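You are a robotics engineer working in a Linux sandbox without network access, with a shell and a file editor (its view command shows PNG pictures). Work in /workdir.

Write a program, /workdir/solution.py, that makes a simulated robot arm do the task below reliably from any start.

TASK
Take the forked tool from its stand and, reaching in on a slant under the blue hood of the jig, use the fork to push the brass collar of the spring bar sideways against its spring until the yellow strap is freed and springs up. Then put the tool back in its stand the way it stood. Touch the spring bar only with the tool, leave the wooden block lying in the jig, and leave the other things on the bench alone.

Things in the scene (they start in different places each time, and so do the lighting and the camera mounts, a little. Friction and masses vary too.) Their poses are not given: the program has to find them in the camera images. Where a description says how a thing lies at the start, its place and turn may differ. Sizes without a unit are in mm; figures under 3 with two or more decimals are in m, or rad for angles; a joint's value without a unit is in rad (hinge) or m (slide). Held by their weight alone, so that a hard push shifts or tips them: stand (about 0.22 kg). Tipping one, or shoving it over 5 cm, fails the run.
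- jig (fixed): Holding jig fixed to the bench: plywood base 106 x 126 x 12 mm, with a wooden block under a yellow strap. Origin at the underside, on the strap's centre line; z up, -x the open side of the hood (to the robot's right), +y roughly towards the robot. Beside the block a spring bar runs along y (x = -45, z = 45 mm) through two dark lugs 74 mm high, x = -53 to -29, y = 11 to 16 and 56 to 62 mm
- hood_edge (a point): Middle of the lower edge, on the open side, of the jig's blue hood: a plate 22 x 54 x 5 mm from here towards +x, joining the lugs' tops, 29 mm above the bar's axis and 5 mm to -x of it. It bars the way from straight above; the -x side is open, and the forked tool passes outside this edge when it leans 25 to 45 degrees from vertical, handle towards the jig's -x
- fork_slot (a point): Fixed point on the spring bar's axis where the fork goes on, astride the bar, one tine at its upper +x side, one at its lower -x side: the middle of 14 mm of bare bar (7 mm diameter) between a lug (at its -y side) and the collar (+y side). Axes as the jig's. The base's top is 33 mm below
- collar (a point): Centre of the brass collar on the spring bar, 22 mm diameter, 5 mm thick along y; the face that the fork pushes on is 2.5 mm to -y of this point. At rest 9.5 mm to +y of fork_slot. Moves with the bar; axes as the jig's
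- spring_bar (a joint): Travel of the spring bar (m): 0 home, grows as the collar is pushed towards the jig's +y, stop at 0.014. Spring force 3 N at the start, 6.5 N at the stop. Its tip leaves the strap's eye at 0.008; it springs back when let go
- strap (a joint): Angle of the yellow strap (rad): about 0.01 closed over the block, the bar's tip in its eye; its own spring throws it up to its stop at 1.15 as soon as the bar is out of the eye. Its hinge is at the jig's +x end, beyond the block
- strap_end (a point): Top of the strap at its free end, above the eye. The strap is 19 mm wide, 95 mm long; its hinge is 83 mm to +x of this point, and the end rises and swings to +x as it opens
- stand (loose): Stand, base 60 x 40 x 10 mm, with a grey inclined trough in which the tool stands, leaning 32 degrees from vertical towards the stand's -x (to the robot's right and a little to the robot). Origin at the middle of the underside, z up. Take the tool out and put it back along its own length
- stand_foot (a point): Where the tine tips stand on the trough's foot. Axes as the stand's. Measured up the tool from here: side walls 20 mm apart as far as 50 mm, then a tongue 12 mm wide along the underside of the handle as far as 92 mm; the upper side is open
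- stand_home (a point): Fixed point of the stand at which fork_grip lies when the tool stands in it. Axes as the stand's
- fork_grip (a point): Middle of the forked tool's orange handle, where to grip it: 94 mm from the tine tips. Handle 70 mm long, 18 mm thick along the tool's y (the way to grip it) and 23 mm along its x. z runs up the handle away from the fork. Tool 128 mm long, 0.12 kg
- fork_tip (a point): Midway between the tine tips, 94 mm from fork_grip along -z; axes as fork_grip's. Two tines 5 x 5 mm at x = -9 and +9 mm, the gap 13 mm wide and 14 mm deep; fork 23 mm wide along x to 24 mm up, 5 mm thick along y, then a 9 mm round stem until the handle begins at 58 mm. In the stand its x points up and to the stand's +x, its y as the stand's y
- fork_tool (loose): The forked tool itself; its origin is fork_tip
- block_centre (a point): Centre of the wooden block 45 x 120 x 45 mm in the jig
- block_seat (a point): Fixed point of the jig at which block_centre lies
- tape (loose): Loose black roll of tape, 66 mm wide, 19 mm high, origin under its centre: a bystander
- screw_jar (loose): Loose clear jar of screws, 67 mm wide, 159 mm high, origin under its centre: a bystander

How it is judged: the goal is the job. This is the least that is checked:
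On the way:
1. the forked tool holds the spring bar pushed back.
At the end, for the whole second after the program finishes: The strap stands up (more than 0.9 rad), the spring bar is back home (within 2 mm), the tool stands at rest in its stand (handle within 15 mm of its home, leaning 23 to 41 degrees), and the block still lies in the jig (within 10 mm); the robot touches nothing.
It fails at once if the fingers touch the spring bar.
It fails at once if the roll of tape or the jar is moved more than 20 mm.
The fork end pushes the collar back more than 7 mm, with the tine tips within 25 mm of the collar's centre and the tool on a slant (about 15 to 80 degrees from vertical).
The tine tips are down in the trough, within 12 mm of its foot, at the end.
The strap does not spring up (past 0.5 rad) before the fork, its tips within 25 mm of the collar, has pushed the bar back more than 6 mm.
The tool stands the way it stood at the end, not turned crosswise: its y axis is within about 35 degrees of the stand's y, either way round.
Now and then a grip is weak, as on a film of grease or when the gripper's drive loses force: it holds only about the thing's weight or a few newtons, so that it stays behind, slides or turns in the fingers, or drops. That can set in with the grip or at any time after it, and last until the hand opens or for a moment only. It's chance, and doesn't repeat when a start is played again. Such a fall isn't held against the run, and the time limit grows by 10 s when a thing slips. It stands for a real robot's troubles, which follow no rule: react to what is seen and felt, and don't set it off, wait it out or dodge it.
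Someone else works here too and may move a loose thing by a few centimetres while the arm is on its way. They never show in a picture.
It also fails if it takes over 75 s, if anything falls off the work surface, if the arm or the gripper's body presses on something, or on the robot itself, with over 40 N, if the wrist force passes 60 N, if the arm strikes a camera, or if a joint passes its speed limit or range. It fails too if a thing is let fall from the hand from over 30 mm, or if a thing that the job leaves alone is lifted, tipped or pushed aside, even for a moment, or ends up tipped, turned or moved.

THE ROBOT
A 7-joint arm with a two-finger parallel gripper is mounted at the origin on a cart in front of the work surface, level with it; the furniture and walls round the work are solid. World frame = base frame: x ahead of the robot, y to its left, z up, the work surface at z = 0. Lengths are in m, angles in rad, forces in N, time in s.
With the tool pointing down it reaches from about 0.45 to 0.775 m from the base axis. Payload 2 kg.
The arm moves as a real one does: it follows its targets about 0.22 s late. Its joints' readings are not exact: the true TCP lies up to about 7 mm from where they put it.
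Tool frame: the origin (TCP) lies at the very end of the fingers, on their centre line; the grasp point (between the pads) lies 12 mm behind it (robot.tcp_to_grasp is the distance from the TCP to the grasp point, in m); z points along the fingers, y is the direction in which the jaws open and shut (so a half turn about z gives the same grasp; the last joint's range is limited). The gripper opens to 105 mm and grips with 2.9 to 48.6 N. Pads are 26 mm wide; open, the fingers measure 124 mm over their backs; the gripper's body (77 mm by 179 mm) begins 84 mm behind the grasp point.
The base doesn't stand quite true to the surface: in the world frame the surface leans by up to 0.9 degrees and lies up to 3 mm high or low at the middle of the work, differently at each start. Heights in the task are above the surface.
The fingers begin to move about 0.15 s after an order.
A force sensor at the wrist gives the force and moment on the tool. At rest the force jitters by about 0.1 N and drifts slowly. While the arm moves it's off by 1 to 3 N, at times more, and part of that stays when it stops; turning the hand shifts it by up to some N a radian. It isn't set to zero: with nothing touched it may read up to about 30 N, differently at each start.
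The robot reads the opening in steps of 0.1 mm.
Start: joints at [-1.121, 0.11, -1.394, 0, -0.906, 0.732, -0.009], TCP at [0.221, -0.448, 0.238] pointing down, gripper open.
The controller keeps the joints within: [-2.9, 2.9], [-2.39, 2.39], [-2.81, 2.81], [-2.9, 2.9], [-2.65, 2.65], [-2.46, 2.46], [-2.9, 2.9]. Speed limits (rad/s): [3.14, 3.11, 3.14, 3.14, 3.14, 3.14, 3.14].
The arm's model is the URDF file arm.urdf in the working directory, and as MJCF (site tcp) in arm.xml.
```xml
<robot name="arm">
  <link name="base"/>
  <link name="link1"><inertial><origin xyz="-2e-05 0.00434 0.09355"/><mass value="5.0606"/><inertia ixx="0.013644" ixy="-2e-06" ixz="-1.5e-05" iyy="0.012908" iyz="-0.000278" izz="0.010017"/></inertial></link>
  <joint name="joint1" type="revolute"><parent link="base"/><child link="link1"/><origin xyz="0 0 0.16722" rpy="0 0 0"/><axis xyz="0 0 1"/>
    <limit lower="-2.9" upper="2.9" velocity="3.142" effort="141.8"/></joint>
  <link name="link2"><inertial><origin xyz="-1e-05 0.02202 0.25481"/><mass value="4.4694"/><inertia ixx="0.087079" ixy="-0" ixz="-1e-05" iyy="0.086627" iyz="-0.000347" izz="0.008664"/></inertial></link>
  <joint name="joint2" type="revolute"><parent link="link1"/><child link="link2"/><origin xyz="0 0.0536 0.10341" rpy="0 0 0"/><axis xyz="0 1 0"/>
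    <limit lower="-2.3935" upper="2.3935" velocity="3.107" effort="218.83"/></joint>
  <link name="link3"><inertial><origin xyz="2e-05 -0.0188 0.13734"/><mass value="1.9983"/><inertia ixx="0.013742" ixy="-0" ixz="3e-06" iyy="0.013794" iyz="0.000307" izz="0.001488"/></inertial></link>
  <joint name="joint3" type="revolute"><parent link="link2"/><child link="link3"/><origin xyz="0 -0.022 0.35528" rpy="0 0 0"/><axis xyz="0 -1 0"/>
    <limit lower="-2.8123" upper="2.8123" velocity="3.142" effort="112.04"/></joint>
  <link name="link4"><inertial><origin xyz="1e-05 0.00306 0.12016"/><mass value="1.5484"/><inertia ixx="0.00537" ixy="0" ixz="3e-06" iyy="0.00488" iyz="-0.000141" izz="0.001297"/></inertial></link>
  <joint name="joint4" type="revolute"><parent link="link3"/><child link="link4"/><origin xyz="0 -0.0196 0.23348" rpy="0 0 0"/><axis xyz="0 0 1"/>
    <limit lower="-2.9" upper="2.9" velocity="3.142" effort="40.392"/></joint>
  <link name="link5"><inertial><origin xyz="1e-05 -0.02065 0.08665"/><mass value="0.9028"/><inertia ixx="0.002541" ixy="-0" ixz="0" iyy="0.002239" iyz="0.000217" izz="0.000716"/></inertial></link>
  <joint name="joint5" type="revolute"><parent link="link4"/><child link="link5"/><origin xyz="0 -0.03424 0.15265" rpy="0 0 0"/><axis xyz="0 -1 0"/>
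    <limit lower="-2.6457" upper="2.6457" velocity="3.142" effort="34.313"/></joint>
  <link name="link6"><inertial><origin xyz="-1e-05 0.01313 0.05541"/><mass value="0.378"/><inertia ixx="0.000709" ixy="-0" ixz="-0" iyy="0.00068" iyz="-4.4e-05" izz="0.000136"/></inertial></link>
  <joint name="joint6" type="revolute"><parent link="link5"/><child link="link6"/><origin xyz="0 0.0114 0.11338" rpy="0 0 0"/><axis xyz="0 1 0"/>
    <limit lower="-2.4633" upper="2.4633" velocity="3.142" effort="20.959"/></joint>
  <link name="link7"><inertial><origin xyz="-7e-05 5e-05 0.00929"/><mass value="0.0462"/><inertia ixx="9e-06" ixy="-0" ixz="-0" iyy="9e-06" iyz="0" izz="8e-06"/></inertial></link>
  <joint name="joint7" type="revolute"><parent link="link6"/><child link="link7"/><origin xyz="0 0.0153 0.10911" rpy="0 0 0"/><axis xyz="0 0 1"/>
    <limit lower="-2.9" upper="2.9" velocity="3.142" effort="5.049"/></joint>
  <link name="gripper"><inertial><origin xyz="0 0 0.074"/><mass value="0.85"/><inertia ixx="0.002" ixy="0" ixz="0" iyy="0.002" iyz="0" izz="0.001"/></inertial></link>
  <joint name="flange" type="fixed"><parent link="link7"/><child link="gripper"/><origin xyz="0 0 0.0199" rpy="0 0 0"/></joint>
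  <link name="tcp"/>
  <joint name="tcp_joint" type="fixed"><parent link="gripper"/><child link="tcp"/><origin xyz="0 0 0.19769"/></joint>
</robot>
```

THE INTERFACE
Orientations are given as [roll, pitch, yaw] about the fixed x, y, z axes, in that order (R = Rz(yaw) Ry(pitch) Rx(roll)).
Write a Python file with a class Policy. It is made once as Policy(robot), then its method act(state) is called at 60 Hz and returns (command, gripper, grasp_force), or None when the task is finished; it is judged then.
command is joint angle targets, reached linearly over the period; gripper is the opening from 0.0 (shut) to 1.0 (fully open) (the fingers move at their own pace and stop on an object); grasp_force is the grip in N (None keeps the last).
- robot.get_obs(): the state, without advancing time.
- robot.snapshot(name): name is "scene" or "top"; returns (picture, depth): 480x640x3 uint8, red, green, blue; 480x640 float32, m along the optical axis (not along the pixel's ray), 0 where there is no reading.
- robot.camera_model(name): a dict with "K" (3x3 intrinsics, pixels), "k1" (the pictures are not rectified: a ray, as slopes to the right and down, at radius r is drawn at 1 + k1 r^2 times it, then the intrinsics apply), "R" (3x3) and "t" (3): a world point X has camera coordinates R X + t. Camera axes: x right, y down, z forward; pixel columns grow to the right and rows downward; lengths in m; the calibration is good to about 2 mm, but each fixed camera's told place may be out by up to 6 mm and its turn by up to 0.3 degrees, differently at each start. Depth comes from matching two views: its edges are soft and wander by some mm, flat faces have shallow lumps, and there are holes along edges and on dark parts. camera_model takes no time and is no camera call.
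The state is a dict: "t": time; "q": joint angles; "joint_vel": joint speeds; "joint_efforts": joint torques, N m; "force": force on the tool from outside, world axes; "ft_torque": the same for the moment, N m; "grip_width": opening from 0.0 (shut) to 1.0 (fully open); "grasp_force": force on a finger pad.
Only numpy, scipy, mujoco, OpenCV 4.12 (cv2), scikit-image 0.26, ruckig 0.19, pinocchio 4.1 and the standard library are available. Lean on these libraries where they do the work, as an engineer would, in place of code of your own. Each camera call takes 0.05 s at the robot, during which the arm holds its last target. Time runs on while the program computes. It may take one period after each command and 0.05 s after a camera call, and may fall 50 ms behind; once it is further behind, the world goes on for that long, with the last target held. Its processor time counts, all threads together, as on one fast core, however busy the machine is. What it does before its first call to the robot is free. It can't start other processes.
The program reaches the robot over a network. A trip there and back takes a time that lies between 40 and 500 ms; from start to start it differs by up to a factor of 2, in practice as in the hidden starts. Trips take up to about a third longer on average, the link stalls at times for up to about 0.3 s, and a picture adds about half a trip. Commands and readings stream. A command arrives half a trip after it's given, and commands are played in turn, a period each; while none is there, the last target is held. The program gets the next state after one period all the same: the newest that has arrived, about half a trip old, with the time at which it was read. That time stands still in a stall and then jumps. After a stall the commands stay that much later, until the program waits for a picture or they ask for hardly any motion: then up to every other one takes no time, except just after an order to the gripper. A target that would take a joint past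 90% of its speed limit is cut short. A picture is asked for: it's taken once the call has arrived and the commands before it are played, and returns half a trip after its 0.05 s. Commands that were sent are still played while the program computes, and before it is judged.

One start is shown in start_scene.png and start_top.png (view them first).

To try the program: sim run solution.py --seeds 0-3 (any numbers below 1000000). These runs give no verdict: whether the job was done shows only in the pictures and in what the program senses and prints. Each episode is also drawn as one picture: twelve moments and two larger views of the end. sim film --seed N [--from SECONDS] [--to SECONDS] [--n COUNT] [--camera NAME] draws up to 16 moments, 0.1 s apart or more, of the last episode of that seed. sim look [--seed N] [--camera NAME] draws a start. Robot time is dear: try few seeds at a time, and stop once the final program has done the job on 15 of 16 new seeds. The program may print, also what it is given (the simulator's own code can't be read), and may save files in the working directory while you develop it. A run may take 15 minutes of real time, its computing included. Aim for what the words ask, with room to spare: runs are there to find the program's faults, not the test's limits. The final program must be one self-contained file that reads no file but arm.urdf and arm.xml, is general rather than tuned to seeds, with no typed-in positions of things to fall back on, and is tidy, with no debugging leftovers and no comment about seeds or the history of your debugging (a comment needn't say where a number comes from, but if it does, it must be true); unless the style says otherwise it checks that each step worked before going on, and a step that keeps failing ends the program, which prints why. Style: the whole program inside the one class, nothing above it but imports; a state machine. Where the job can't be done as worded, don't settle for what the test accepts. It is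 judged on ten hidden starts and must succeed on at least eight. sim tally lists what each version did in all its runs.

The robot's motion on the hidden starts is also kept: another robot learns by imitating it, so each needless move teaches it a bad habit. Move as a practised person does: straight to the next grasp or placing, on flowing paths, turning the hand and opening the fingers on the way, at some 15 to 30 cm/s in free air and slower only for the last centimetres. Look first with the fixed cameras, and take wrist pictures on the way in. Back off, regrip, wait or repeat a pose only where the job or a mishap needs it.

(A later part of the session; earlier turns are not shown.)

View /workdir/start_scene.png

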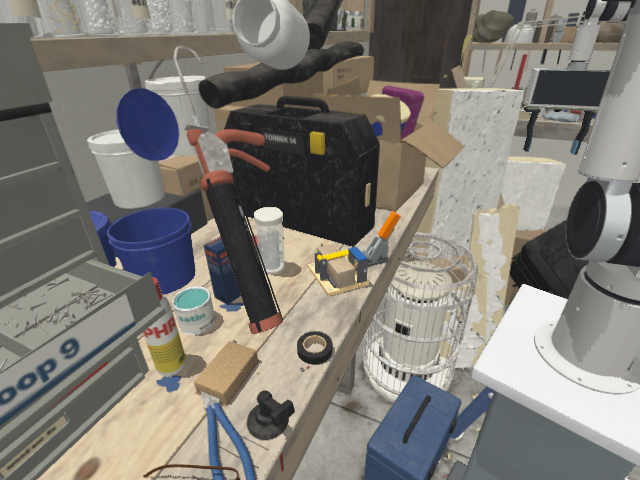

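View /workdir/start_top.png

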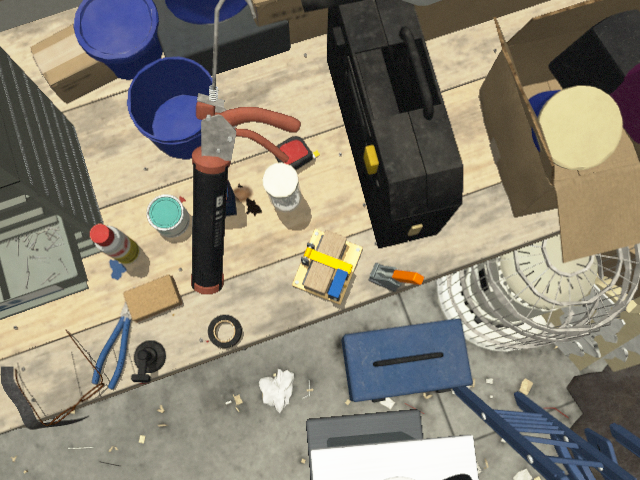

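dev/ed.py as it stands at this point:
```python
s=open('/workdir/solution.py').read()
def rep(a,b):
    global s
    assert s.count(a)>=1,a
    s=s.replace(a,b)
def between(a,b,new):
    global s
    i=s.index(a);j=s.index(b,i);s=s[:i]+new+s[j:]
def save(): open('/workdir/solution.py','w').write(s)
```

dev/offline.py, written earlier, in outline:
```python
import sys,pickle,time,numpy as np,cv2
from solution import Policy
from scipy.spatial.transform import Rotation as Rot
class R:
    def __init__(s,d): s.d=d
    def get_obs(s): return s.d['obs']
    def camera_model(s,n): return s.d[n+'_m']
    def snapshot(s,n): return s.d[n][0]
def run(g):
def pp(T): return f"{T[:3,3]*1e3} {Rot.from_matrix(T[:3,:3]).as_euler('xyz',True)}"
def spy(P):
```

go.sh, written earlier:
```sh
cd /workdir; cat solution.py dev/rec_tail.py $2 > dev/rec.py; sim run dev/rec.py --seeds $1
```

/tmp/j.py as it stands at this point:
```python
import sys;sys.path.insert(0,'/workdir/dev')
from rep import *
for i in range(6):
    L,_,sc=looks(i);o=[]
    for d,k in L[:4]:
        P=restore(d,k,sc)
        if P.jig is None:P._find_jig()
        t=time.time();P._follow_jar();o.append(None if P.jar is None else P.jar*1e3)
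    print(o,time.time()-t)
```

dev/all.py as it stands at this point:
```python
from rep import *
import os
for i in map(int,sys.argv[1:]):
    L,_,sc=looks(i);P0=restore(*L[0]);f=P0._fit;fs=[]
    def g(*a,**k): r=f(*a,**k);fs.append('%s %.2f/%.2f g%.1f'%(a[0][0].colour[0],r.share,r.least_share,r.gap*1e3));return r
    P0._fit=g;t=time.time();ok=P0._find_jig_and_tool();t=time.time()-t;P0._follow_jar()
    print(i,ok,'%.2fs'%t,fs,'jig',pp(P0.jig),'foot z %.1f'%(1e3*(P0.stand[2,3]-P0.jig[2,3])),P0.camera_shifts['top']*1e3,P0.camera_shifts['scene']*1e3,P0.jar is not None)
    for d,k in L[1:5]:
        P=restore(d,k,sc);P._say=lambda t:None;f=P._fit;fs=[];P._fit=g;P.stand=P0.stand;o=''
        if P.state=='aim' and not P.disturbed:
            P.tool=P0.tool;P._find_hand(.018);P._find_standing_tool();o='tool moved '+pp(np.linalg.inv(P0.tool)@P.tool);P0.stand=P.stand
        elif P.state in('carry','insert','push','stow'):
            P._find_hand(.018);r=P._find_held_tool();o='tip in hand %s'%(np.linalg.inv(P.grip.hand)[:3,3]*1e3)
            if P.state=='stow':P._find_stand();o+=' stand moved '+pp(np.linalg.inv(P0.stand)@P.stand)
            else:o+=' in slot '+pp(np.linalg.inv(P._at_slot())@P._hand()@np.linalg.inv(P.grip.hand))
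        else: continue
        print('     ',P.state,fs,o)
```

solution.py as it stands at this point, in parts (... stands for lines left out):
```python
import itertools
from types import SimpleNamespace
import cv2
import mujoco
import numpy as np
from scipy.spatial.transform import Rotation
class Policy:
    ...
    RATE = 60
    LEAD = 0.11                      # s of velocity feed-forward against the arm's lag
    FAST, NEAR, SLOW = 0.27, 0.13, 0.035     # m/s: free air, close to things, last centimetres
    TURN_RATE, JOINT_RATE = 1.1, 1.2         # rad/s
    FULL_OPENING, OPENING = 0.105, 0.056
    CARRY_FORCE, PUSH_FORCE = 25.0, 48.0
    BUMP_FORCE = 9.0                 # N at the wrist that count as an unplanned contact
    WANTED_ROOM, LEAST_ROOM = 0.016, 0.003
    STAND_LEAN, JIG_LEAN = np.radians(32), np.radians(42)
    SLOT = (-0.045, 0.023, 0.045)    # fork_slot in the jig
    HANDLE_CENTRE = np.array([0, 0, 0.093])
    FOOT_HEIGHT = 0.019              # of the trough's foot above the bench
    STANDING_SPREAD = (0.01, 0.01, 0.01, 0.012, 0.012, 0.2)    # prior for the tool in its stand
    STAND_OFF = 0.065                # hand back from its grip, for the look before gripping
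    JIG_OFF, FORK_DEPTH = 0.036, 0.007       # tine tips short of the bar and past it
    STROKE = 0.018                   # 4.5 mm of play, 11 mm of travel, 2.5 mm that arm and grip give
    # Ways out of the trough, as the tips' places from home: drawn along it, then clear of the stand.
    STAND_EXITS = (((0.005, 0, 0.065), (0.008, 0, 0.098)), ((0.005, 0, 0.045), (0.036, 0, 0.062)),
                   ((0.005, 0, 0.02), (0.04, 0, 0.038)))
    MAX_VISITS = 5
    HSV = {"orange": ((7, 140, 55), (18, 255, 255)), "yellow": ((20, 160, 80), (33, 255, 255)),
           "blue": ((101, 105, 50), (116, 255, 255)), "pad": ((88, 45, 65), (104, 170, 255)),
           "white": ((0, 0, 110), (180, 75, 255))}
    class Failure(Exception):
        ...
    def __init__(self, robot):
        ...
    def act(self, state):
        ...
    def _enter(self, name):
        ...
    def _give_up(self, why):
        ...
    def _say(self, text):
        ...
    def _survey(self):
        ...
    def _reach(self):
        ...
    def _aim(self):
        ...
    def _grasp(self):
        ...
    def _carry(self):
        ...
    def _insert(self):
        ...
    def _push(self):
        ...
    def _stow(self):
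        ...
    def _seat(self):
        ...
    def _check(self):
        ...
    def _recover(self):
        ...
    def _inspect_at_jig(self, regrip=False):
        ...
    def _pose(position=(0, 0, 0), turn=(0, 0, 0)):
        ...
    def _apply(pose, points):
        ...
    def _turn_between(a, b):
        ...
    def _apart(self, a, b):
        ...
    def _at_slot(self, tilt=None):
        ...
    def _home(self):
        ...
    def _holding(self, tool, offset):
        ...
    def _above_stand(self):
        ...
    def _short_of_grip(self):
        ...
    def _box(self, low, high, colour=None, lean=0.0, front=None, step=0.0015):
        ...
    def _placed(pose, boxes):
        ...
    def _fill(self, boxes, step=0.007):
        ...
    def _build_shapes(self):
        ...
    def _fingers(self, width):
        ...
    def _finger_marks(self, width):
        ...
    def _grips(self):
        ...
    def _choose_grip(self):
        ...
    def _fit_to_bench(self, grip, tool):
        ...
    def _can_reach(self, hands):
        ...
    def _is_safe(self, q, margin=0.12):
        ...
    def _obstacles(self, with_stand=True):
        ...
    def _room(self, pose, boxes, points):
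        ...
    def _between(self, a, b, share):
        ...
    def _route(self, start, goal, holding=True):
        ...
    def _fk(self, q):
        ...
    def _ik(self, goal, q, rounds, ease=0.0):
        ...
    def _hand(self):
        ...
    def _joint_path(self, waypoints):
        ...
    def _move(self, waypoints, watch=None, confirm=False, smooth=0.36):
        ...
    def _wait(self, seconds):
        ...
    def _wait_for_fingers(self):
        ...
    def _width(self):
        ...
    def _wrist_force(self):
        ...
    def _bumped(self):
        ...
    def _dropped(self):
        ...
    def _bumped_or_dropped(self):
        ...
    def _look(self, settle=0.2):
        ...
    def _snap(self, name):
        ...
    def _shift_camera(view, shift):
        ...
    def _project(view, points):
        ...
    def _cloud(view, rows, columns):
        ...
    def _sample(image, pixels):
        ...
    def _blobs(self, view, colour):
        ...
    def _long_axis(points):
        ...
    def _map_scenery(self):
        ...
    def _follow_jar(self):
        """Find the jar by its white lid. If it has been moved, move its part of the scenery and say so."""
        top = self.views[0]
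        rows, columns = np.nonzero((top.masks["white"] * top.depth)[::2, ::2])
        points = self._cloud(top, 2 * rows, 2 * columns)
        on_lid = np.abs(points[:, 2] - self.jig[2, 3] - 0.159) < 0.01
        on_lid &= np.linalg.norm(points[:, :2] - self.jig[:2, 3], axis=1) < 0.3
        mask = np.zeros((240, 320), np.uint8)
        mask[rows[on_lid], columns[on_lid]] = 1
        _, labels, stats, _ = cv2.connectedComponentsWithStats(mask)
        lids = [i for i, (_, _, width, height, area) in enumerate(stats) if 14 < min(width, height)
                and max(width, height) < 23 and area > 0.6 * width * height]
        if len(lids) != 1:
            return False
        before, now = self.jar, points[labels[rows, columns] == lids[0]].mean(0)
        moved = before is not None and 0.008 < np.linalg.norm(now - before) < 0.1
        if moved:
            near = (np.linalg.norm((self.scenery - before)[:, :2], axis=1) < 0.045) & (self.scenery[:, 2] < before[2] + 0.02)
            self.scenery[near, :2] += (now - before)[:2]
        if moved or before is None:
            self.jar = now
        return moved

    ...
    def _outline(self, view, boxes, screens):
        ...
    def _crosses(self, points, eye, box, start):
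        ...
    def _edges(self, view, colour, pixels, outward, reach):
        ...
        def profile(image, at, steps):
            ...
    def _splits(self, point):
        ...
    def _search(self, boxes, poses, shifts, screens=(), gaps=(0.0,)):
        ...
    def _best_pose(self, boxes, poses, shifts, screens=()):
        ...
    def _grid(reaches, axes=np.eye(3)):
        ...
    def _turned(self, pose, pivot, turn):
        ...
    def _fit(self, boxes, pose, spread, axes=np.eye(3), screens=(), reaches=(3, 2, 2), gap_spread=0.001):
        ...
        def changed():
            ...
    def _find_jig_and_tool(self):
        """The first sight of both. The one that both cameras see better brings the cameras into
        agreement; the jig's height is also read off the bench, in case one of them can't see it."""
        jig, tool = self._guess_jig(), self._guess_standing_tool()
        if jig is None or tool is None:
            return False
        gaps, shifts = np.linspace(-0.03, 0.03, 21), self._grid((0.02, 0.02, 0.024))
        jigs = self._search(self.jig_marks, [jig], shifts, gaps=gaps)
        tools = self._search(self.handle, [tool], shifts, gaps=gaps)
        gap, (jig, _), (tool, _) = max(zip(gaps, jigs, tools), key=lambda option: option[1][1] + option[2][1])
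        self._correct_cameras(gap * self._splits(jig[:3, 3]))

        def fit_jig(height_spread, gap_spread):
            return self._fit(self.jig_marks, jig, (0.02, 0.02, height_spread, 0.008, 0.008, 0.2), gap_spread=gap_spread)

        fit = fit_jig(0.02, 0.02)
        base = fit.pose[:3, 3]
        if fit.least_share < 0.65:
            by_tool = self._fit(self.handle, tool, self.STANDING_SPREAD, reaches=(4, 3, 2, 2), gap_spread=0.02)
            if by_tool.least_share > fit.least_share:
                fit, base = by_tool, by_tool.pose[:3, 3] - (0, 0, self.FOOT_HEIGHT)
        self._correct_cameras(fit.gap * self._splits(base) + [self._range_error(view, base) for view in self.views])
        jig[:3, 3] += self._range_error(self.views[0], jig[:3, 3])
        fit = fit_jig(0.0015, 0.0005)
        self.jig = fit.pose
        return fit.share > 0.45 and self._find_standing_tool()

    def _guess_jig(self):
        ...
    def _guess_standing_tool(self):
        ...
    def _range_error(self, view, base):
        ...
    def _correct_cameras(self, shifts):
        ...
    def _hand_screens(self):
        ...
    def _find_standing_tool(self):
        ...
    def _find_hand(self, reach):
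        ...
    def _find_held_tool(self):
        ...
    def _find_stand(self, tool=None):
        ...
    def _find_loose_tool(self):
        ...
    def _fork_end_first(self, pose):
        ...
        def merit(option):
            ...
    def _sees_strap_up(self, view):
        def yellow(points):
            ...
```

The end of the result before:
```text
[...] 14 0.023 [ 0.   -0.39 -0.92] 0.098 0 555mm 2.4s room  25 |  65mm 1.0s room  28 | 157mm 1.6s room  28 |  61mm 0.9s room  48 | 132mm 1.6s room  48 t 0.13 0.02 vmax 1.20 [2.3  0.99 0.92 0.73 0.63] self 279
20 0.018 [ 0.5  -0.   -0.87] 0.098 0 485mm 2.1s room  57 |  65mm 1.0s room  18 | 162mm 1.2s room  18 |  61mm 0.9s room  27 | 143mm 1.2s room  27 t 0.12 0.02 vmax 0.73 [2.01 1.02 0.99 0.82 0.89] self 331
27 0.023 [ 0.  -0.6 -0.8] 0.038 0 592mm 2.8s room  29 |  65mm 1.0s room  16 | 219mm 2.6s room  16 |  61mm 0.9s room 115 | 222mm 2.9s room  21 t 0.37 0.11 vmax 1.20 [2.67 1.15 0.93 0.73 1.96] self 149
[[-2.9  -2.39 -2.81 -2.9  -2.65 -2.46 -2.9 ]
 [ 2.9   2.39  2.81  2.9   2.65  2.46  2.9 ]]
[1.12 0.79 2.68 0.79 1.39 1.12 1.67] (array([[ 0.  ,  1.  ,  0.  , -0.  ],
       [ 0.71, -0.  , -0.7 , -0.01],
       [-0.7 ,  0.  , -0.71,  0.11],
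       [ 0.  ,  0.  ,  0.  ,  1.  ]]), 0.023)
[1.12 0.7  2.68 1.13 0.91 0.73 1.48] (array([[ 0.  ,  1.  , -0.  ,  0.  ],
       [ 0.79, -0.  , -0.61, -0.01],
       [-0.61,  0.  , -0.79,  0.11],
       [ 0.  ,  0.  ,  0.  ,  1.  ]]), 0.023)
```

```bash
cd /workdir && cat > /tmp/e.py <<'EOF'
import sys; sys.path.insert(0,'/workdir/dev')
from ed import *
rep("SLOT = (-0.045, 0.023, 0.045)    # fork_slot in the jig","SLOT = (-0.045, 0.0215, 0.045)   # where the fork goes on the bar, in the jig")
rep("STROKE = 0.018                   # 4.5 mm of play, 11 mm of travel, 2.5 mm that arm and grip give","STROKE = 0.019                   # play in the slot, most of the bar's travel, and what arm and grip give")
save()
EOF
python3 /tmp/e.py; cat dev/all.py dev/rep.py | head -70; cat > /tmp/j.py <<'EOF'
import sys; sys.path.insert(0,'/workdir/dev')
from offline import *
from types import SimpleNamespace
for r in range(14):
    sh,log,_=pickle.load(open(f'/workdir/data/r{r}.pkl','rb'))
    out=[]
    for n,o,m,ob,k in sh[2:]:
        if n!='top' or k['jig'] is None: continue
        P=Policy(R({'obs':ob,'top_m':m,'top':[o]}));P.camera_shifts=k['camera_shifts'];P.jig=k['jig'];top=P._snap('top')
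        rows, columns = np.nonzero((top.masks["white"] * top.depth)[::2, ::2])
        points = P._cloud(top, 2 * rows, 2 * columns)
        on = (np.abs(points[:, 2] - P.jig[2, 3] - 0.159) < 0.016)&(np.linalg.norm(points[:, :2] - P.jig[:2, 3], axis=1) < 0.3)
        mask = np.zeros((240, 320), np.uint8);mask[rows[on], columns[on]] = 1
        _, labels, stats, _ = cv2.connectedComponentsWithStats(mask)
        out.append([(int(w),int(h),int(a),int(1e3*(np.median(points[labels[rows,columns]==i,2])-P.jig[2,3]))) for i,(_,_,w,h,a) in enumerate(stats) if i and a>80])
    print(r,out)
EOF
python3 /tmp/j.py
```

```text
from rep import *
import os
for i in map(int,sys.argv[1:]):
    L,_,sc=looks(i);P0=restore(*L[0]);f=P0._fit;fs=[]
    def g(*a,**k): r=f(*a,**k);fs.append('%s %.2f/%.2f g%.1f'%(a[0][0].colour[0],r.share,r.least_share,r.gap*1e3));return r
    P0._fit=g;t=time.time();ok=P0._find_jig_and_tool();t=time.time()-t;P0._follow_jar()
    print(i,ok,'%.2fs'%t,fs,'jig',pp(P0.jig),'foot z %.1f'%(1e3*(P0.stand[2,3]-P0.jig[2,3])),P0.camera_shifts['top']*1e3,P0.camera_shifts['scene']*1e3,P0.jar is not None)
    for d,k in L[1:5]:
        P=restore(d,k,sc);P._say=lambda t:None;f=P._fit;fs=[];P._fit=g;P.stand=P0.stand;o=''
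        if P.state=='aim' and not P.disturbed:
            P.tool=P0.tool;P._find_hand(.018);P._find_standing_tool();o='tool moved '+pp(np.linalg.inv(P0.tool)@P.tool);P0.stand=P.stand
        elif P.state in('carry','insert','push','stow'):
            P._find_hand(.018);r=P._find_held_tool();o='tip in hand %s'%(np.linalg.inv(P.grip.hand)[:3,3]*1e3)
            if P.state=='stow':P._find_stand();o+=' stand moved '+pp(np.linalg.inv(P0.stand)@P.stand)
            else:o+=' in slot '+pp(np.linalg.inv(P._at_slot())@P._hand()@np.linalg.inv(P.grip.hand))
        else: continue
        print('     ',P.state,fs,o)
from offline import *
from types import SimpleNamespace
import builtins;builtins.TIGHT=.012
def looks(i):
    shots,log,sc=pickle.load(open(f'/workdir/data/r{i}.pkl','rb'));o=[]
    for a,b in zip(shots,shots[1:]):
        if a[0]=='top' and b[0]=='scene':
            d={'top':[a[1]],'scene':[b[1]],'top_m':a[2],'scene_m':b[2],'obs':b[3]};o.append((d,b[4]))
    P=restore(*o[0]);P._find_jig_and_tool()
    for d,k in o[1:]: k['first']=P
    return o,log,sc
def restore(d,keep,sc=None):
    P=Policy(R(d));P.scenery=sc
    for k,v in keep.items(): setattr(P,k,v)
    if keep['grip'] is not None: P.grip=SimpleNamespace(hand=keep['grip'][0],width=keep['grip'][1],tilt=0,drawn=(0,0,.065),clear=(.008,0,.098))
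    if 'first' in keep:
        P.camera_shifts=dict(keep['first'].camera_shifts);P.jig=keep['first'].jig
    else: P.camera_shifts={'top':np.zeros(3),'scene':np.zeros(3)}
    run(P._look())
    return P
def overlay(P,groups,centre,hw=55,sc=8):
    out=[]
    for V,sp in zip(P.views,np.zeros((2,3))):
        o=P._project(V,centre).astype(int)-hw;im=cv2.resize(cv2.getRectSubPix(V.rgb,(2*hw,2*hw),tuple(o+hw-.5))[...,::-1],None,fx=sc,fy=sc,interpolation=0)
        for boxes,screens in groups:
            for col,(X,u,n) in P._outline(V,P._placed(P._pose(sp),boxes),screens).items():
                ok=np.zeros(len(u),bool)
                if col: e,f=P._edges(V,col,u,n,2);ok=f&(np.linalg.norm(e-u,axis=1)<.6)
                for p,k in zip(u,ok): cv2.circle(im,tuple(((p-o+.5)*sc).astype(int).tolist()),1,(0,255,0) if k else (255,0,255),-1)
        out.append(im)
    return np.vstack(out)
def show(i,k,hw=int(__import__("os").environ.get("HW",55)),sc=int(__import__("os").environ.get("SC",7))):
    L,log,scn=looks(i);d,keep=L[k];P=restore(d,keep,scn);spy(P);print(i,k,P.state);G=[]
    if P.state=='survey':
        P._find_jig_and_tool();P._find_stand(P.tool);return overlay(P,[(P._placed(P.jig,P.jig_marks),[]),(P._placed(P.tool,P.handle),[]),(P._placed(P.stand,P.stand_body),[])],(P.tool[:3,3]+P.jig[:3,3])/2,hw,sc)
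    if P.state in('aim','check'):
        if P.state=='aim':P._find_hand(.018)
        P._find_loose_tool() if P.disturbed else P._find_standing_tool();T=P.tool
    else:
        P._find_held_tool();T=P._hand()@np.linalg.inv(P.grip.hand)
        if P.state=='stow':P._find_stand()
    h=P._hand();w=P._width()
    G=[(P._placed(h,P.hand_marks+P._finger_marks(w)),P._placed(h,P.housing)),(P._placed(T,P.handle+P.fork),P._hand_screens()),(P._placed(P.stand,P.stand_body),P._hand_screens()+P._placed(T,P.handle))]
    return overlay(P,G,P._apply(h,np.array([0,0,-.1 if P.state=='aim' or __import__('os').environ.get('HAND') else .02])),hw,sc)
if __name__=='__main__':
    cv2.imwrite('/workdir/pics/a.png',np.hstack([show(*map(int,a.split(':'))) for a in sys.argv[1:]]))
Traceback (most recent call last):
  File "/tmp/j.py", line 9, in <module>
    P=Policy(R({'obs':ob,'top_m':m,'top':[o]}));P.camera_shifts=k['camera_shifts'];P.jig=k['jig'];top=P._snap('top')
                                                                ~^^^^^^^^^^^^^^^^^
KeyError: 'camera_shifts'
```

```bash
cd /workdir && sed -i "s/P.camera_shifts=k\['camera_shifts'\]/P.camera_shifts=k.get('camera_shifts',P.camera_shifts)/" /tmp/j.py && python3 /tmp/j.py
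```

```text
0 [[(14, 17, 168, 150)], [(15, 16, 176, 150)], [(15, 16, 180, 149)], [(15, 17, 174, 150)]]
1 [[(15, 16, 192, 163)], [(15, 18, 196, 164)], [(15, 17, 187, 163)], [(15, 17, 193, 163)], [(15, 17, 183, 162)]]
2 [[(16, 18, 197, 170)], [(16, 19, 218, 169)], [(16, 19, 222, 169)], [(16, 19, 217, 170)], [(17, 18, 227, 169)]]
3 [[(15, 16, 174, 150)], [(15, 17, 172, 150)], [(15, 16, 186, 149)], [(14, 17, 177, 149)], [(15, 17, 179, 150)], [(15, 16, 176, 149)]]
4 [[(17, 17, 218, 164)], [(16, 17, 209, 164)], [(17, 17, 219, 164)], [(16, 18, 221, 163)], [(17, 17, 225, 164)]]
5 [[(15, 13, 95, 145)], [(15, 14, 91, 145)], [], [], [], [(16, 15, 116, 145)], [(16, 15, 124, 145)], [(16, 15, 108, 145)], [], [(15, 15, 102, 145)], [(14, 13, 90, 145)], [(15, 14, 90, 145)], [(15, 14, 112, 144)], [(15, 12, 87, 145)]]
6 [[(16, 18, 215, 156)], [(17, 16, 212, 156)], [(17, 17, 218, 156)], [(17, 18, 218, 155)], [(17, 17, 214, 156)]]
7 [[(15, 15, 174, 156)], [(16, 16, 185, 155)], [(16, 17, 201, 156)], [(16, 17, 197, 154)], [(15, 17, 185, 155)]]
8 [[(15, 17, 193, 155)], [(15, 18, 194, 155)], [(15, 16, 199, 155)], [(15, 18, 211, 156)], [(15, 17, 201, 156)]]
9 [[(14, 15, 176, 155)], [(15, 15, 179, 155)], [(15, 15, 175, 155)], [(14, 16, 181, 156)], [(14, 15, 170, 155)], [(15, 15, 173, 154)], [(15, 15, 173, 155)]]
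10 [[(16, 15, 189, 159)], [(16, 16, 191, 160)], [(16, 16, 188, 159)], [(15, 16, 181, 158)], [(15, 16, 196, 158)]]
11 [[(16, 18, 227, 161)], [(15, 17, 201, 161)], [(16, 18, 223, 162)], [(16, 19, 231, 161)], [(16, 18, 224, 161)], [(17, 18, 224, 161)]]
12 [[(16, 16, 195, 156)], [(16, 17, 208, 155)], [(16, 16, 195, 156)], [(16, 17, 212, 156)], [(16, 16, 190, 156)]]
13 [[(18, 17, 229, 159)], [(17, 16, 203, 159)], [(16, 17, 212, 158)], [(18, 17, 216, 158)], [(18, 16, 221, 159)], [(16, 17, 211, 159)], [(17, 17, 210, 158)], [(16, 17, 203, 159)], [(17, 17, 218, 158)]]
```

```bash
cd /workdir && cat > /tmp/e.py <<'EOF'
import sys; sys.path.insert(0,'/workdir/dev')
from ed import *
rep("- 0.159) < 0.01\n","- 0.159) < 0.022\n")
rep("if 14 < min(width, height)","if 11 < min(width, height)")
save()
EOF
python3 /tmp/e.py; bash dev/go.sh 21,27,30,31
```

```text
seed 21: ran (19.45 s, 1.23 s of it while the program computed)
  peaks (forces smoothed over 0.04 s; joint_speed as a share of its limit): {'wrist_N': 5.42, 'joint_speed': 0.24}
  printed:
          fit blue   [608.2 113.8   5.1] [ 0.1  0.  52.8] gap 0.0 n 187 sh 0.53
          fit blue   [607.6 113.8   6.4] [ 0.2  0.1 52.9] gap 0.1 n 184 sh 0.52
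      0.6 -> reach   (max dF in survey 0.0)
      0.6 s reach: grip across 23 mm, with 24 mm of room
      3.1 -> aim   (max dF in reach 3.7)
      4.0 -> grasp   (max dF in aim 2.7)
      5.7 -> carry   (max dF in grasp 1.8)
          fit dark   [510.8  16.  152.6] [137.4  10.6 132.9] gap -0.5 n 415 sh 0.70
          held (np.float64(2.2), np.float64(0.1)) tip in hand [26.7 -0.4 95.7] shift [-3.   5.1  8.5] [-0.4  0.5 -0.3]
      8.2 -> insert   (max dF in carry 4.0)
      9.7 -> push   (max dF in insert 1.6)
     11.3 -> stow   (max dF in push 4.1)
          fit dark   [441.7 -34.  199.4] [147.9  12.5 143.2] gap -0.2 n 433 sh 0.92
          fit orange [468.5   9.3 114.8] [ -1.3 -31.2  60.9] gap 0.2 n 95 sh 1.00
          fit orange [467.   10.1 114.6] [  0.2 -31.2  60.9] gap 0.2 n 94 sh 0.99
          held (np.float64(2.2), np.float64(0.1)) tip in hand [24.4 -0.5 95.7] shift [-5.9  7.9  7.4] [-0.4  1.2 -0.1]
          fit grey   [490.5  46.1  27.2] [-0.4  0.8 59.7] gap -0.1 n 270 sh 0.91
     13.8 -> seat   (max dF in stow 6.1)
     16.7 -> check   (max dF in seat 2.1)
          fit orange [490.9  44.2  26.4] [ -1.1 -30.2  61.3] gap 0.0 n 206 sh 1.00
          fit grey   [490.6  46.2  27.3] [-0.4  0.8 59.6] gap -0.0 n 198 sh 0.88
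     17.6 -> done   (max dF in check 2.9)
     17.6 s done: the strap is up and the tool is back in its stand
    saved 14
seed 27: ran (25.02 s, 1.92 s of it while the program computed)
  peaks (forces smoothed over 0.04 s; joint_speed as a share of its limit): {'wrist_N': 5.89, 'joint_speed': 0.38}
  printed:
          fit blue   [499.1 185.6  -8.7] [-0.2 -0.  75.6] gap 1.2 n 326 sh 0.90
          fit blue   [499.2 186.2  -9.8] [-0.1 -0.1 75.7] gap 0.1 n 329 sh 0.91
      0.9 -> reach   (max dF in survey 0.0)
      0.9 s reach: grip across 23 mm, with 15 mm of room
      4.7 -> aim   (max dF in reach 3.8)
          fit dark   [530.8  37.9 130.3] [142.1  31.3 123.9] gap -0.9 n 657 sh 0.70
      5.9 -> grasp   (max dF in aim 2.8)
      7.7 -> carry   (max dF in grasp 1.8)
          fit dark   [453.1  61.8 141.6] [130.9  26.7 139.3] gap -1.3 n 464 sh 0.68
          held (np.float64(1.9), np.float64(0.1)) tip in hand [67.5 -1.3 80.4] shift [ 3.4  1.2 -9.5] [-0.1 -0.2 -0. ]
     11.5 -> insert   (max dF in carry 3.4)
     13.1 -> push   (max dF in insert 1.2)
     14.6 -> stow   (max dF in push 5.4)
          fit dark   [580.5  49.  149.5] [142.8  31.1 124.4] gap -0.7 n 554 sh 0.75
          fit orange [607.   97.6  59.7] [ -0.1 -31.2  55.8] gap 1.0 n 120 sh 1.00
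          fit orange [607.1  97.6  59.7] [ -0.1 -31.1  55.9] gap 0.7 n 136 sh 1.00
          held (np.float64(2.3), np.float64(0.2)) tip in hand [67.9  0.7 80.8] shift [ -0.7  -7.9 -12.7] [ 1.2 -0.2  0.2]
          fit grey   [600.5  91.5   9.6] [-0.8 -0.2 59.4] gap 0.0 n 90 sh 0.57
     18.9 -> seat   (max dF in stow 6.6)
     22.2 -> check   (max dF in seat 2.6)
          fit orange [600.5  92.1   9.6] [ -1.6 -32.   57.5] gap -0.4 n 194 sh 0.89
          fit grey   [601.5  91.8   9.7] [-0.8 -0.1 57.5] gap -0.8 n 133 sh 0.73
     23.4 -> done   (max dF in check 2.8)
     23.4 s done: the strap is up and the tool is back in its stand
    saved 17
seed 30: ran (19.07 s, 1.43 s of it while the program computed)
  peaks (forces smoothed over 0.04 s; joint_speed as a share of its limit): {'wrist_N': 5.41, 'joint_speed': 0.14}
  printed:
          fit blue   [495.5 173.   -3.8] [-0.   0.1 82.1] gap 3.1 n 314 sh 0.87
          fit blue   [495.6 173.   -4.1] [-0.   0.1 82. ] gap 0.1 n 316 sh 0.87
      1.0 -> reach   (max dF in survey 0.0)
      1.0 s reach: grip across 23 mm, with 40 mm of room
      3.5 -> aim   (max dF in reach 3.1)
      4.4 -> grasp   (max dF in aim 2.5)
      6.0 -> carry   (max dF in grasp 1.9)
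          fit dark   [457.8  41.7 143.7] [137.1  11.1 162.4] gap -0.2 n 507 sh 0.73
          held (np.float64(2.3), np.float64(0.1)) tip in hand [27.3 -1.7 97. ] shift [-6.6  1.4  1.4] [-0.2  0.8 -0.4]
      8.3 -> insert   (max dF in carry 4.0)
      9.8 -> push   (max dF in insert 1.8)
     11.3 -> stow   (max dF in push 5.3)
          fit dark   [466.2 -65.5 188.5] [147.2  14.  154.7] gap -1.2 n 594 sh 0.95
          fit orange [482.3 -14.7 102.9] [ -2.9 -31.8  73.7] gap 0.2 n 115 sh 0.99
          fit orange [481.1 -14.3 102.8] [ -1.8 -31.8  73.7] gap 0.2 n 115 sh 0.99
          held (np.float64(2.5), np.float64(0.1)) tip in hand [28.8  0.3 96.7] shift [-7.3  2.5 -0.4] [-0.   0.7 -0.2]
          fit grey   [498.5  27.3  16.4] [-1.5  0.1 71.5] gap 0.2 n 236 sh 0.75
     13.8 -> seat   (max dF in stow 5.9)
     16.7 -> check   (max dF in seat 2.0)
          fit orange [501.   26.5  16.3] [ -2.4 -31.6  74. ] gap 0.3 n 204 sh 1.00
          fit grey   [498.8  27.5  16.4] [-1.5 -0.  70.3] gap 0.8 n 182 sh 0.69
     17.5 -> done   (max dF in check 2.6)
     17.5 s done: the strap is up and the tool is back in its stand
    saved 16
seed 31: ran (21.23 s, 1.51 s of it while the program computed)
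  peaks (forces smoothed over 0.04 s; joint_speed as a share of its limit): {'wrist_N': 6.26, 'joint_speed': 0.26}
  printed:
          fit blue   [527.5 164.3   1.8] [-0.  -0.1 71.2] gap -0.1 n 331 sh 0.91
          fit blue   [527.7 164.5   1.2] [ 0.  -0.1 71.2] gap 0.1 n 329 sh 0.91
      1.2 -> reach   (max dF in survey 0.0)
      1.2 s reach: grip across 23 mm, with 28 mm of room
      3.8 -> aim   (max dF in reach 3.4)
      5.0 -> grasp   (max dF in aim 2.6)
      6.7 -> carry   (max dF in grasp 2.0)
          fit dark   [468.3  39.8 147.6] [136.8  11.4 151.1] gap 1.5 n 454 sh 0.68
          held (np.float64(2.0), np.float64(0.1)) tip in hand [29.1 -1.5 97.8] shift [2.4 1.1 3.5] [-0.  -0.1 -0.2]
      9.4 -> insert   (max dF in carry 4.0)
     11.0 -> push   (max dF in insert 1.6)
     12.5 -> stow   (max dF in push 5.4)
          fit dark   [476.6 -45.8 193. ] [147.5  13.2 161.3] gap 2.5 n 471 sh 0.77
          fit orange [484.7   6.5 106.6] [ -0.  -31.6  79.6] gap 2.2 n 111 sh 0.85
          fit orange [481.8   6.7 106.7] [  2.4 -31.6  79.6] gap 1.8 n 90 sh 0.80
          fit orange [483.5   6.7 106.6] [  1.  -31.6  79.6] gap 2.0 n 91 sh 0.81
          fit orange [485.3   6.6 106.8] [ -0.6 -31.5  79.6] gap 2.2 n 111 sh 0.85
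          held (np.float64(2.2), np.float64(0.1)) tip in hand [28.   0.2 97.2] shift [-0.9  2.3  2. ] [0.3 0.3 0.2]
          fit grey   [497.7  51.4  19.4] [-1.1  0.2 79. ] gap 0.2 n 179 sh 0.55
     15.3 -> seat   (max dF in stow 6.2)
     18.3 -> check   (max dF in seat 2.3)
          fit orange [499.2  48.8  18.5] [ -3.2 -29.6  80.6] gap 0.3 n 204 sh 1.00
          fit grey   [497.9  51.6  19.3] [-1.1  0.2 79.5] gap 0.6 n 110 sh 0.47
     19.4 -> done   (max dF in check 2.5)
     19.4 s done: the strap is up and the tool is back in its stand
    saved 15
seed 21 drawn, picture: /workdir/pics/film_24_21.png
seed 27 drawn, picture: /workdir/pics/film_24_27.png
seed 30 drawn, picture: /workdir/pics/film_24_30.png
seed 31 drawn, picture: /workdir/pics/film_24_31.png
4 run
```

```bash
cd /workdir && sed -i 's/return fit.share > 0.45 and self._find_standing_tool()/return fit.share > 0.35 and self._find_standing_tool()/' solution.py && cat > dev/hook.py <<'EOF'

_Rec = Policy
class Policy(_Rec):
    # development only: a mishap chosen by the order in which runs claim a slot
    def __init__(s, r):
        super().__init__(r)
        cases = eval(open('/workdir/dev/cases.txt').read())
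        for i, c in enumerate(cases):
            try:
                _os.close(_os.open(f'/workdir/data/claim{i}', _os.O_CREAT | _os.O_EXCL)); s._case = c; break
            except FileExistsError: pass
        print('CASE', s._case); s._n = 0; s._over = False
    def act(s, st):
        o = super().act(st)
        if o is None: return o
        kind, state, after, dur = s._case
        if s._n or s.state == state: s._n += 1
        on = after * 60 < s._n < (after + dur) * 60 and not s._over
        if on and s.opening > 0: s._over = True; on = False
        if not on: return o
        return (o[0], 0.3, o[2]) if kind == 'drop' else (o[0], o[1], 2.9)
EOF
echo "[('weak','carry',0.6,99),('drop','carry',1.0,.3),('drop','stow',1.3,.3),('weak','push',0.0,99)]" > dev/cases.txt; rm -f data/claim*; bash dev/go.sh 6,8,10,11 dev/hook.py | grep -v 'fit '
```

```text
seed 6: ran (18.07 s, 1.5 s of it while the program computed)
  peaks (forces smoothed over 0.04 s; joint_speed as a share of its limit): {'wrist_N': 5.79, 'joint_speed': 0.27}
  printed:
    CASE ('weak', 'carry', 0.6, 99)
      1.4 -> reach   (max dF in survey 0.0)
      1.4 s reach: grip across 18 mm, with 18 mm of room
      3.6 -> aim   (max dF in reach 3.4)
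      4.8 -> grasp   (max dF in aim 1.7)
      6.7 -> carry   (max dF in grasp 2.0)
          held (np.float64(1.4), np.float64(0.2)) tip in hand [-1.5  0.1 83.1] shift [0.1 0.2 3.9] [0.1 0.8 0.1]
      9.6 s carry: weak grip: 3 N, slid 1 mm, turned 0 degrees
      9.6 -> stow   (max dF in carry 4.3)
          held (np.float64(5.5), np.float64(8.2)) tip in hand [-19.5  -0.5  84.9] shift [-0.6  4.8  4.9] [0.1 1.  0.3]
     11.9 -> seat   (max dF in stow 3.1)
     14.9 -> check   (max dF in seat 8.6)
     16.4 s check: giving up: the tool is nowhere on the bench
    saved 19
seed 8: ran (39.98 s, 2.36 s of it while the program computed)
  peaks (forces smoothed over 0.04 s; joint_speed as a share of its limit): {'wrist_N': 5.82, 'joint_speed': 0.19}
  printed:
    CASE ('weak', 'push', 0.0, 99)
      1.3 -> reach   (max dF in survey 0.0)
      1.3 s reach: grip across 23 mm, with 61 mm of room
      3.8 -> aim   (max dF in reach 3.8)
      5.1 -> grasp   (max dF in aim 3.4)
      6.9 -> carry   (max dF in grasp 2.8)
          held (np.float64(1.4), np.float64(0.1)) tip in hand [28.9 -1.  97.4] shift [-2.  -0.3  3.5] [-0.1  0.3 -0.2]
     10.0 -> insert   (max dF in carry 5.6)
     11.7 -> push   (max dF in insert 2.1)
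     13.4 s push: the strap has not sprung up at 0.7 N
          held (np.float64(0.5), np.float64(3.4)) tip in hand [23.9 -1.  98.9] shift [-2.3  1.5  4.5] [-0.2  0.3 -0. ]
     15.7 s push: weak grip: 3 N, slid 0 mm, turned 3 degrees
     15.7 -> stow   (max dF in push 1.6)
          held (np.float64(2.3), np.float64(0.2)) tip in hand [24.4  0.9 97.9] shift [-3.8  3.7  3.4] [ 0.   0.4 -0.2]
     18.2 -> seat   (max dF in stow 3.3)
     21.2 -> check   (max dF in seat 3.0)
     22.6 s check: grip across 23 mm, with 61 mm of room
     22.6 -> grasp   (max dF in check 2.1)
     24.4 -> carry   (max dF in grasp 2.8)
          held (np.float64(1.5), np.float64(0.1)) tip in hand [30.4 -0.4 96.7] shift [-2.1  1.   4.2] [-0.1  0.3 -0.2]
     27.6 -> insert   (max dF in carry 5.6)
     29.1 -> push   (max dF in insert 2.1)
     30.8 -> stow   (max dF in push 5.3)
          held (np.float64(2.3), np.float64(0.1)) tip in hand [30.3  1.5 95.5] shift [-4.   4.3  2. ] [-0.   0.8 -0.1]
     33.9 -> seat   (max dF in stow 6.5)
     37.0 -> check   (max dF in seat 3.0)
     38.2 -> done   (max dF in check 2.1)
     38.2 s done: the strap is up and the tool is back in its stand
    saved 21
seed 10: ran (13.88 s, 1.78 s of it while the program computed)
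  peaks (forces smoothed over 0.04 s; joint_speed as a share of its limit): {'wrist_N': 1.99, 'joint_speed': 0.37}
  printed:
    CASE ('drop', 'carry', 1.0, 0.3)
      1.4 -> reach   (max dF in survey 0.0)
      1.4 s reach: grip across 23 mm, with 20 mm of room
      4.4 -> aim   (max dF in reach 3.8)
      5.5 -> grasp   (max dF in aim 2.5)
      7.4 -> carry   (max dF in grasp 1.7)
          held None tip in hand [28.9 -0.  96.4] shift [-4.7  2.3 -0. ] [-0.3  0.5 -0.1]
     10.2 -> recover   (max dF in carry 2.7)
     10.2 s recover: the tool has left the hand
     10.8 -> check   (max dF in recover 1.5)
     12.0 s check: the tool is not in its stand
     12.0 -> reach   (max dF in check 1.4)
     12.0 s reach: giving up: no grip on the tool keeps the hand clear of the things around
    saved 18
seed 11: ran (19.62 s, 1.46 s of it while the program computed)
  peaks (forces smoothed over 0.04 s; joint_speed as a share of its limit): {'wrist_N': 7.17, 'joint_speed': 0.25}
  printed:
    CASE ('drop', 'stow', 1.3, 0.3)
      1.3 -> reach   (max dF in survey 0.0)
      1.3 s reach: grip across 23 mm, with 41 mm of room
      3.7 -> aim   (max dF in reach 3.4)
      5.2 -> grasp   (max dF in aim 2.2)
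      7.0 -> carry   (max dF in grasp 2.2)
          held (np.float64(0.8), np.float64(0.1)) tip in hand [28.7  0.7 96.7] shift [-9.   1.3 -0.5] [ 0.2  0.7 -0.4]
      9.7 -> insert   (max dF in carry 7.2)
     11.3 -> push   (max dF in insert 1.6)
     13.0 -> stow   (max dF in push 6.8)
          held None tip in hand [28.7  0.7 96.7] shift [-9.   1.3 -0.5] [ 0.2  0.7 -0.4]
     15.9 -> recover   (max dF in stow 7.2)
     15.9 s recover: the tool has left the hand
     16.4 -> check   (max dF in recover 2.4)
     17.7 s check: the tool is not in its stand
     17.7 -> reach   (max dF in check 2.1)
     17.7 s reach: giving up: no grip on the tool keeps the hand clear of the things around
    saved 20
seed 6 drawn, picture: /workdir/pics/film_28_6.png
seed 8 drawn, picture: /workdir/pics/film_28_8.png
seed 10 drawn, picture: /workdir/pics/film_28_10.png
seed 11 drawn, picture: /workdir/pics/film_28_11.png
4 run
```

View /workdir/pics/film_28_6.png

View /workdir/pics/film_28_10.png

View /workdir/pics/film_28_11.png

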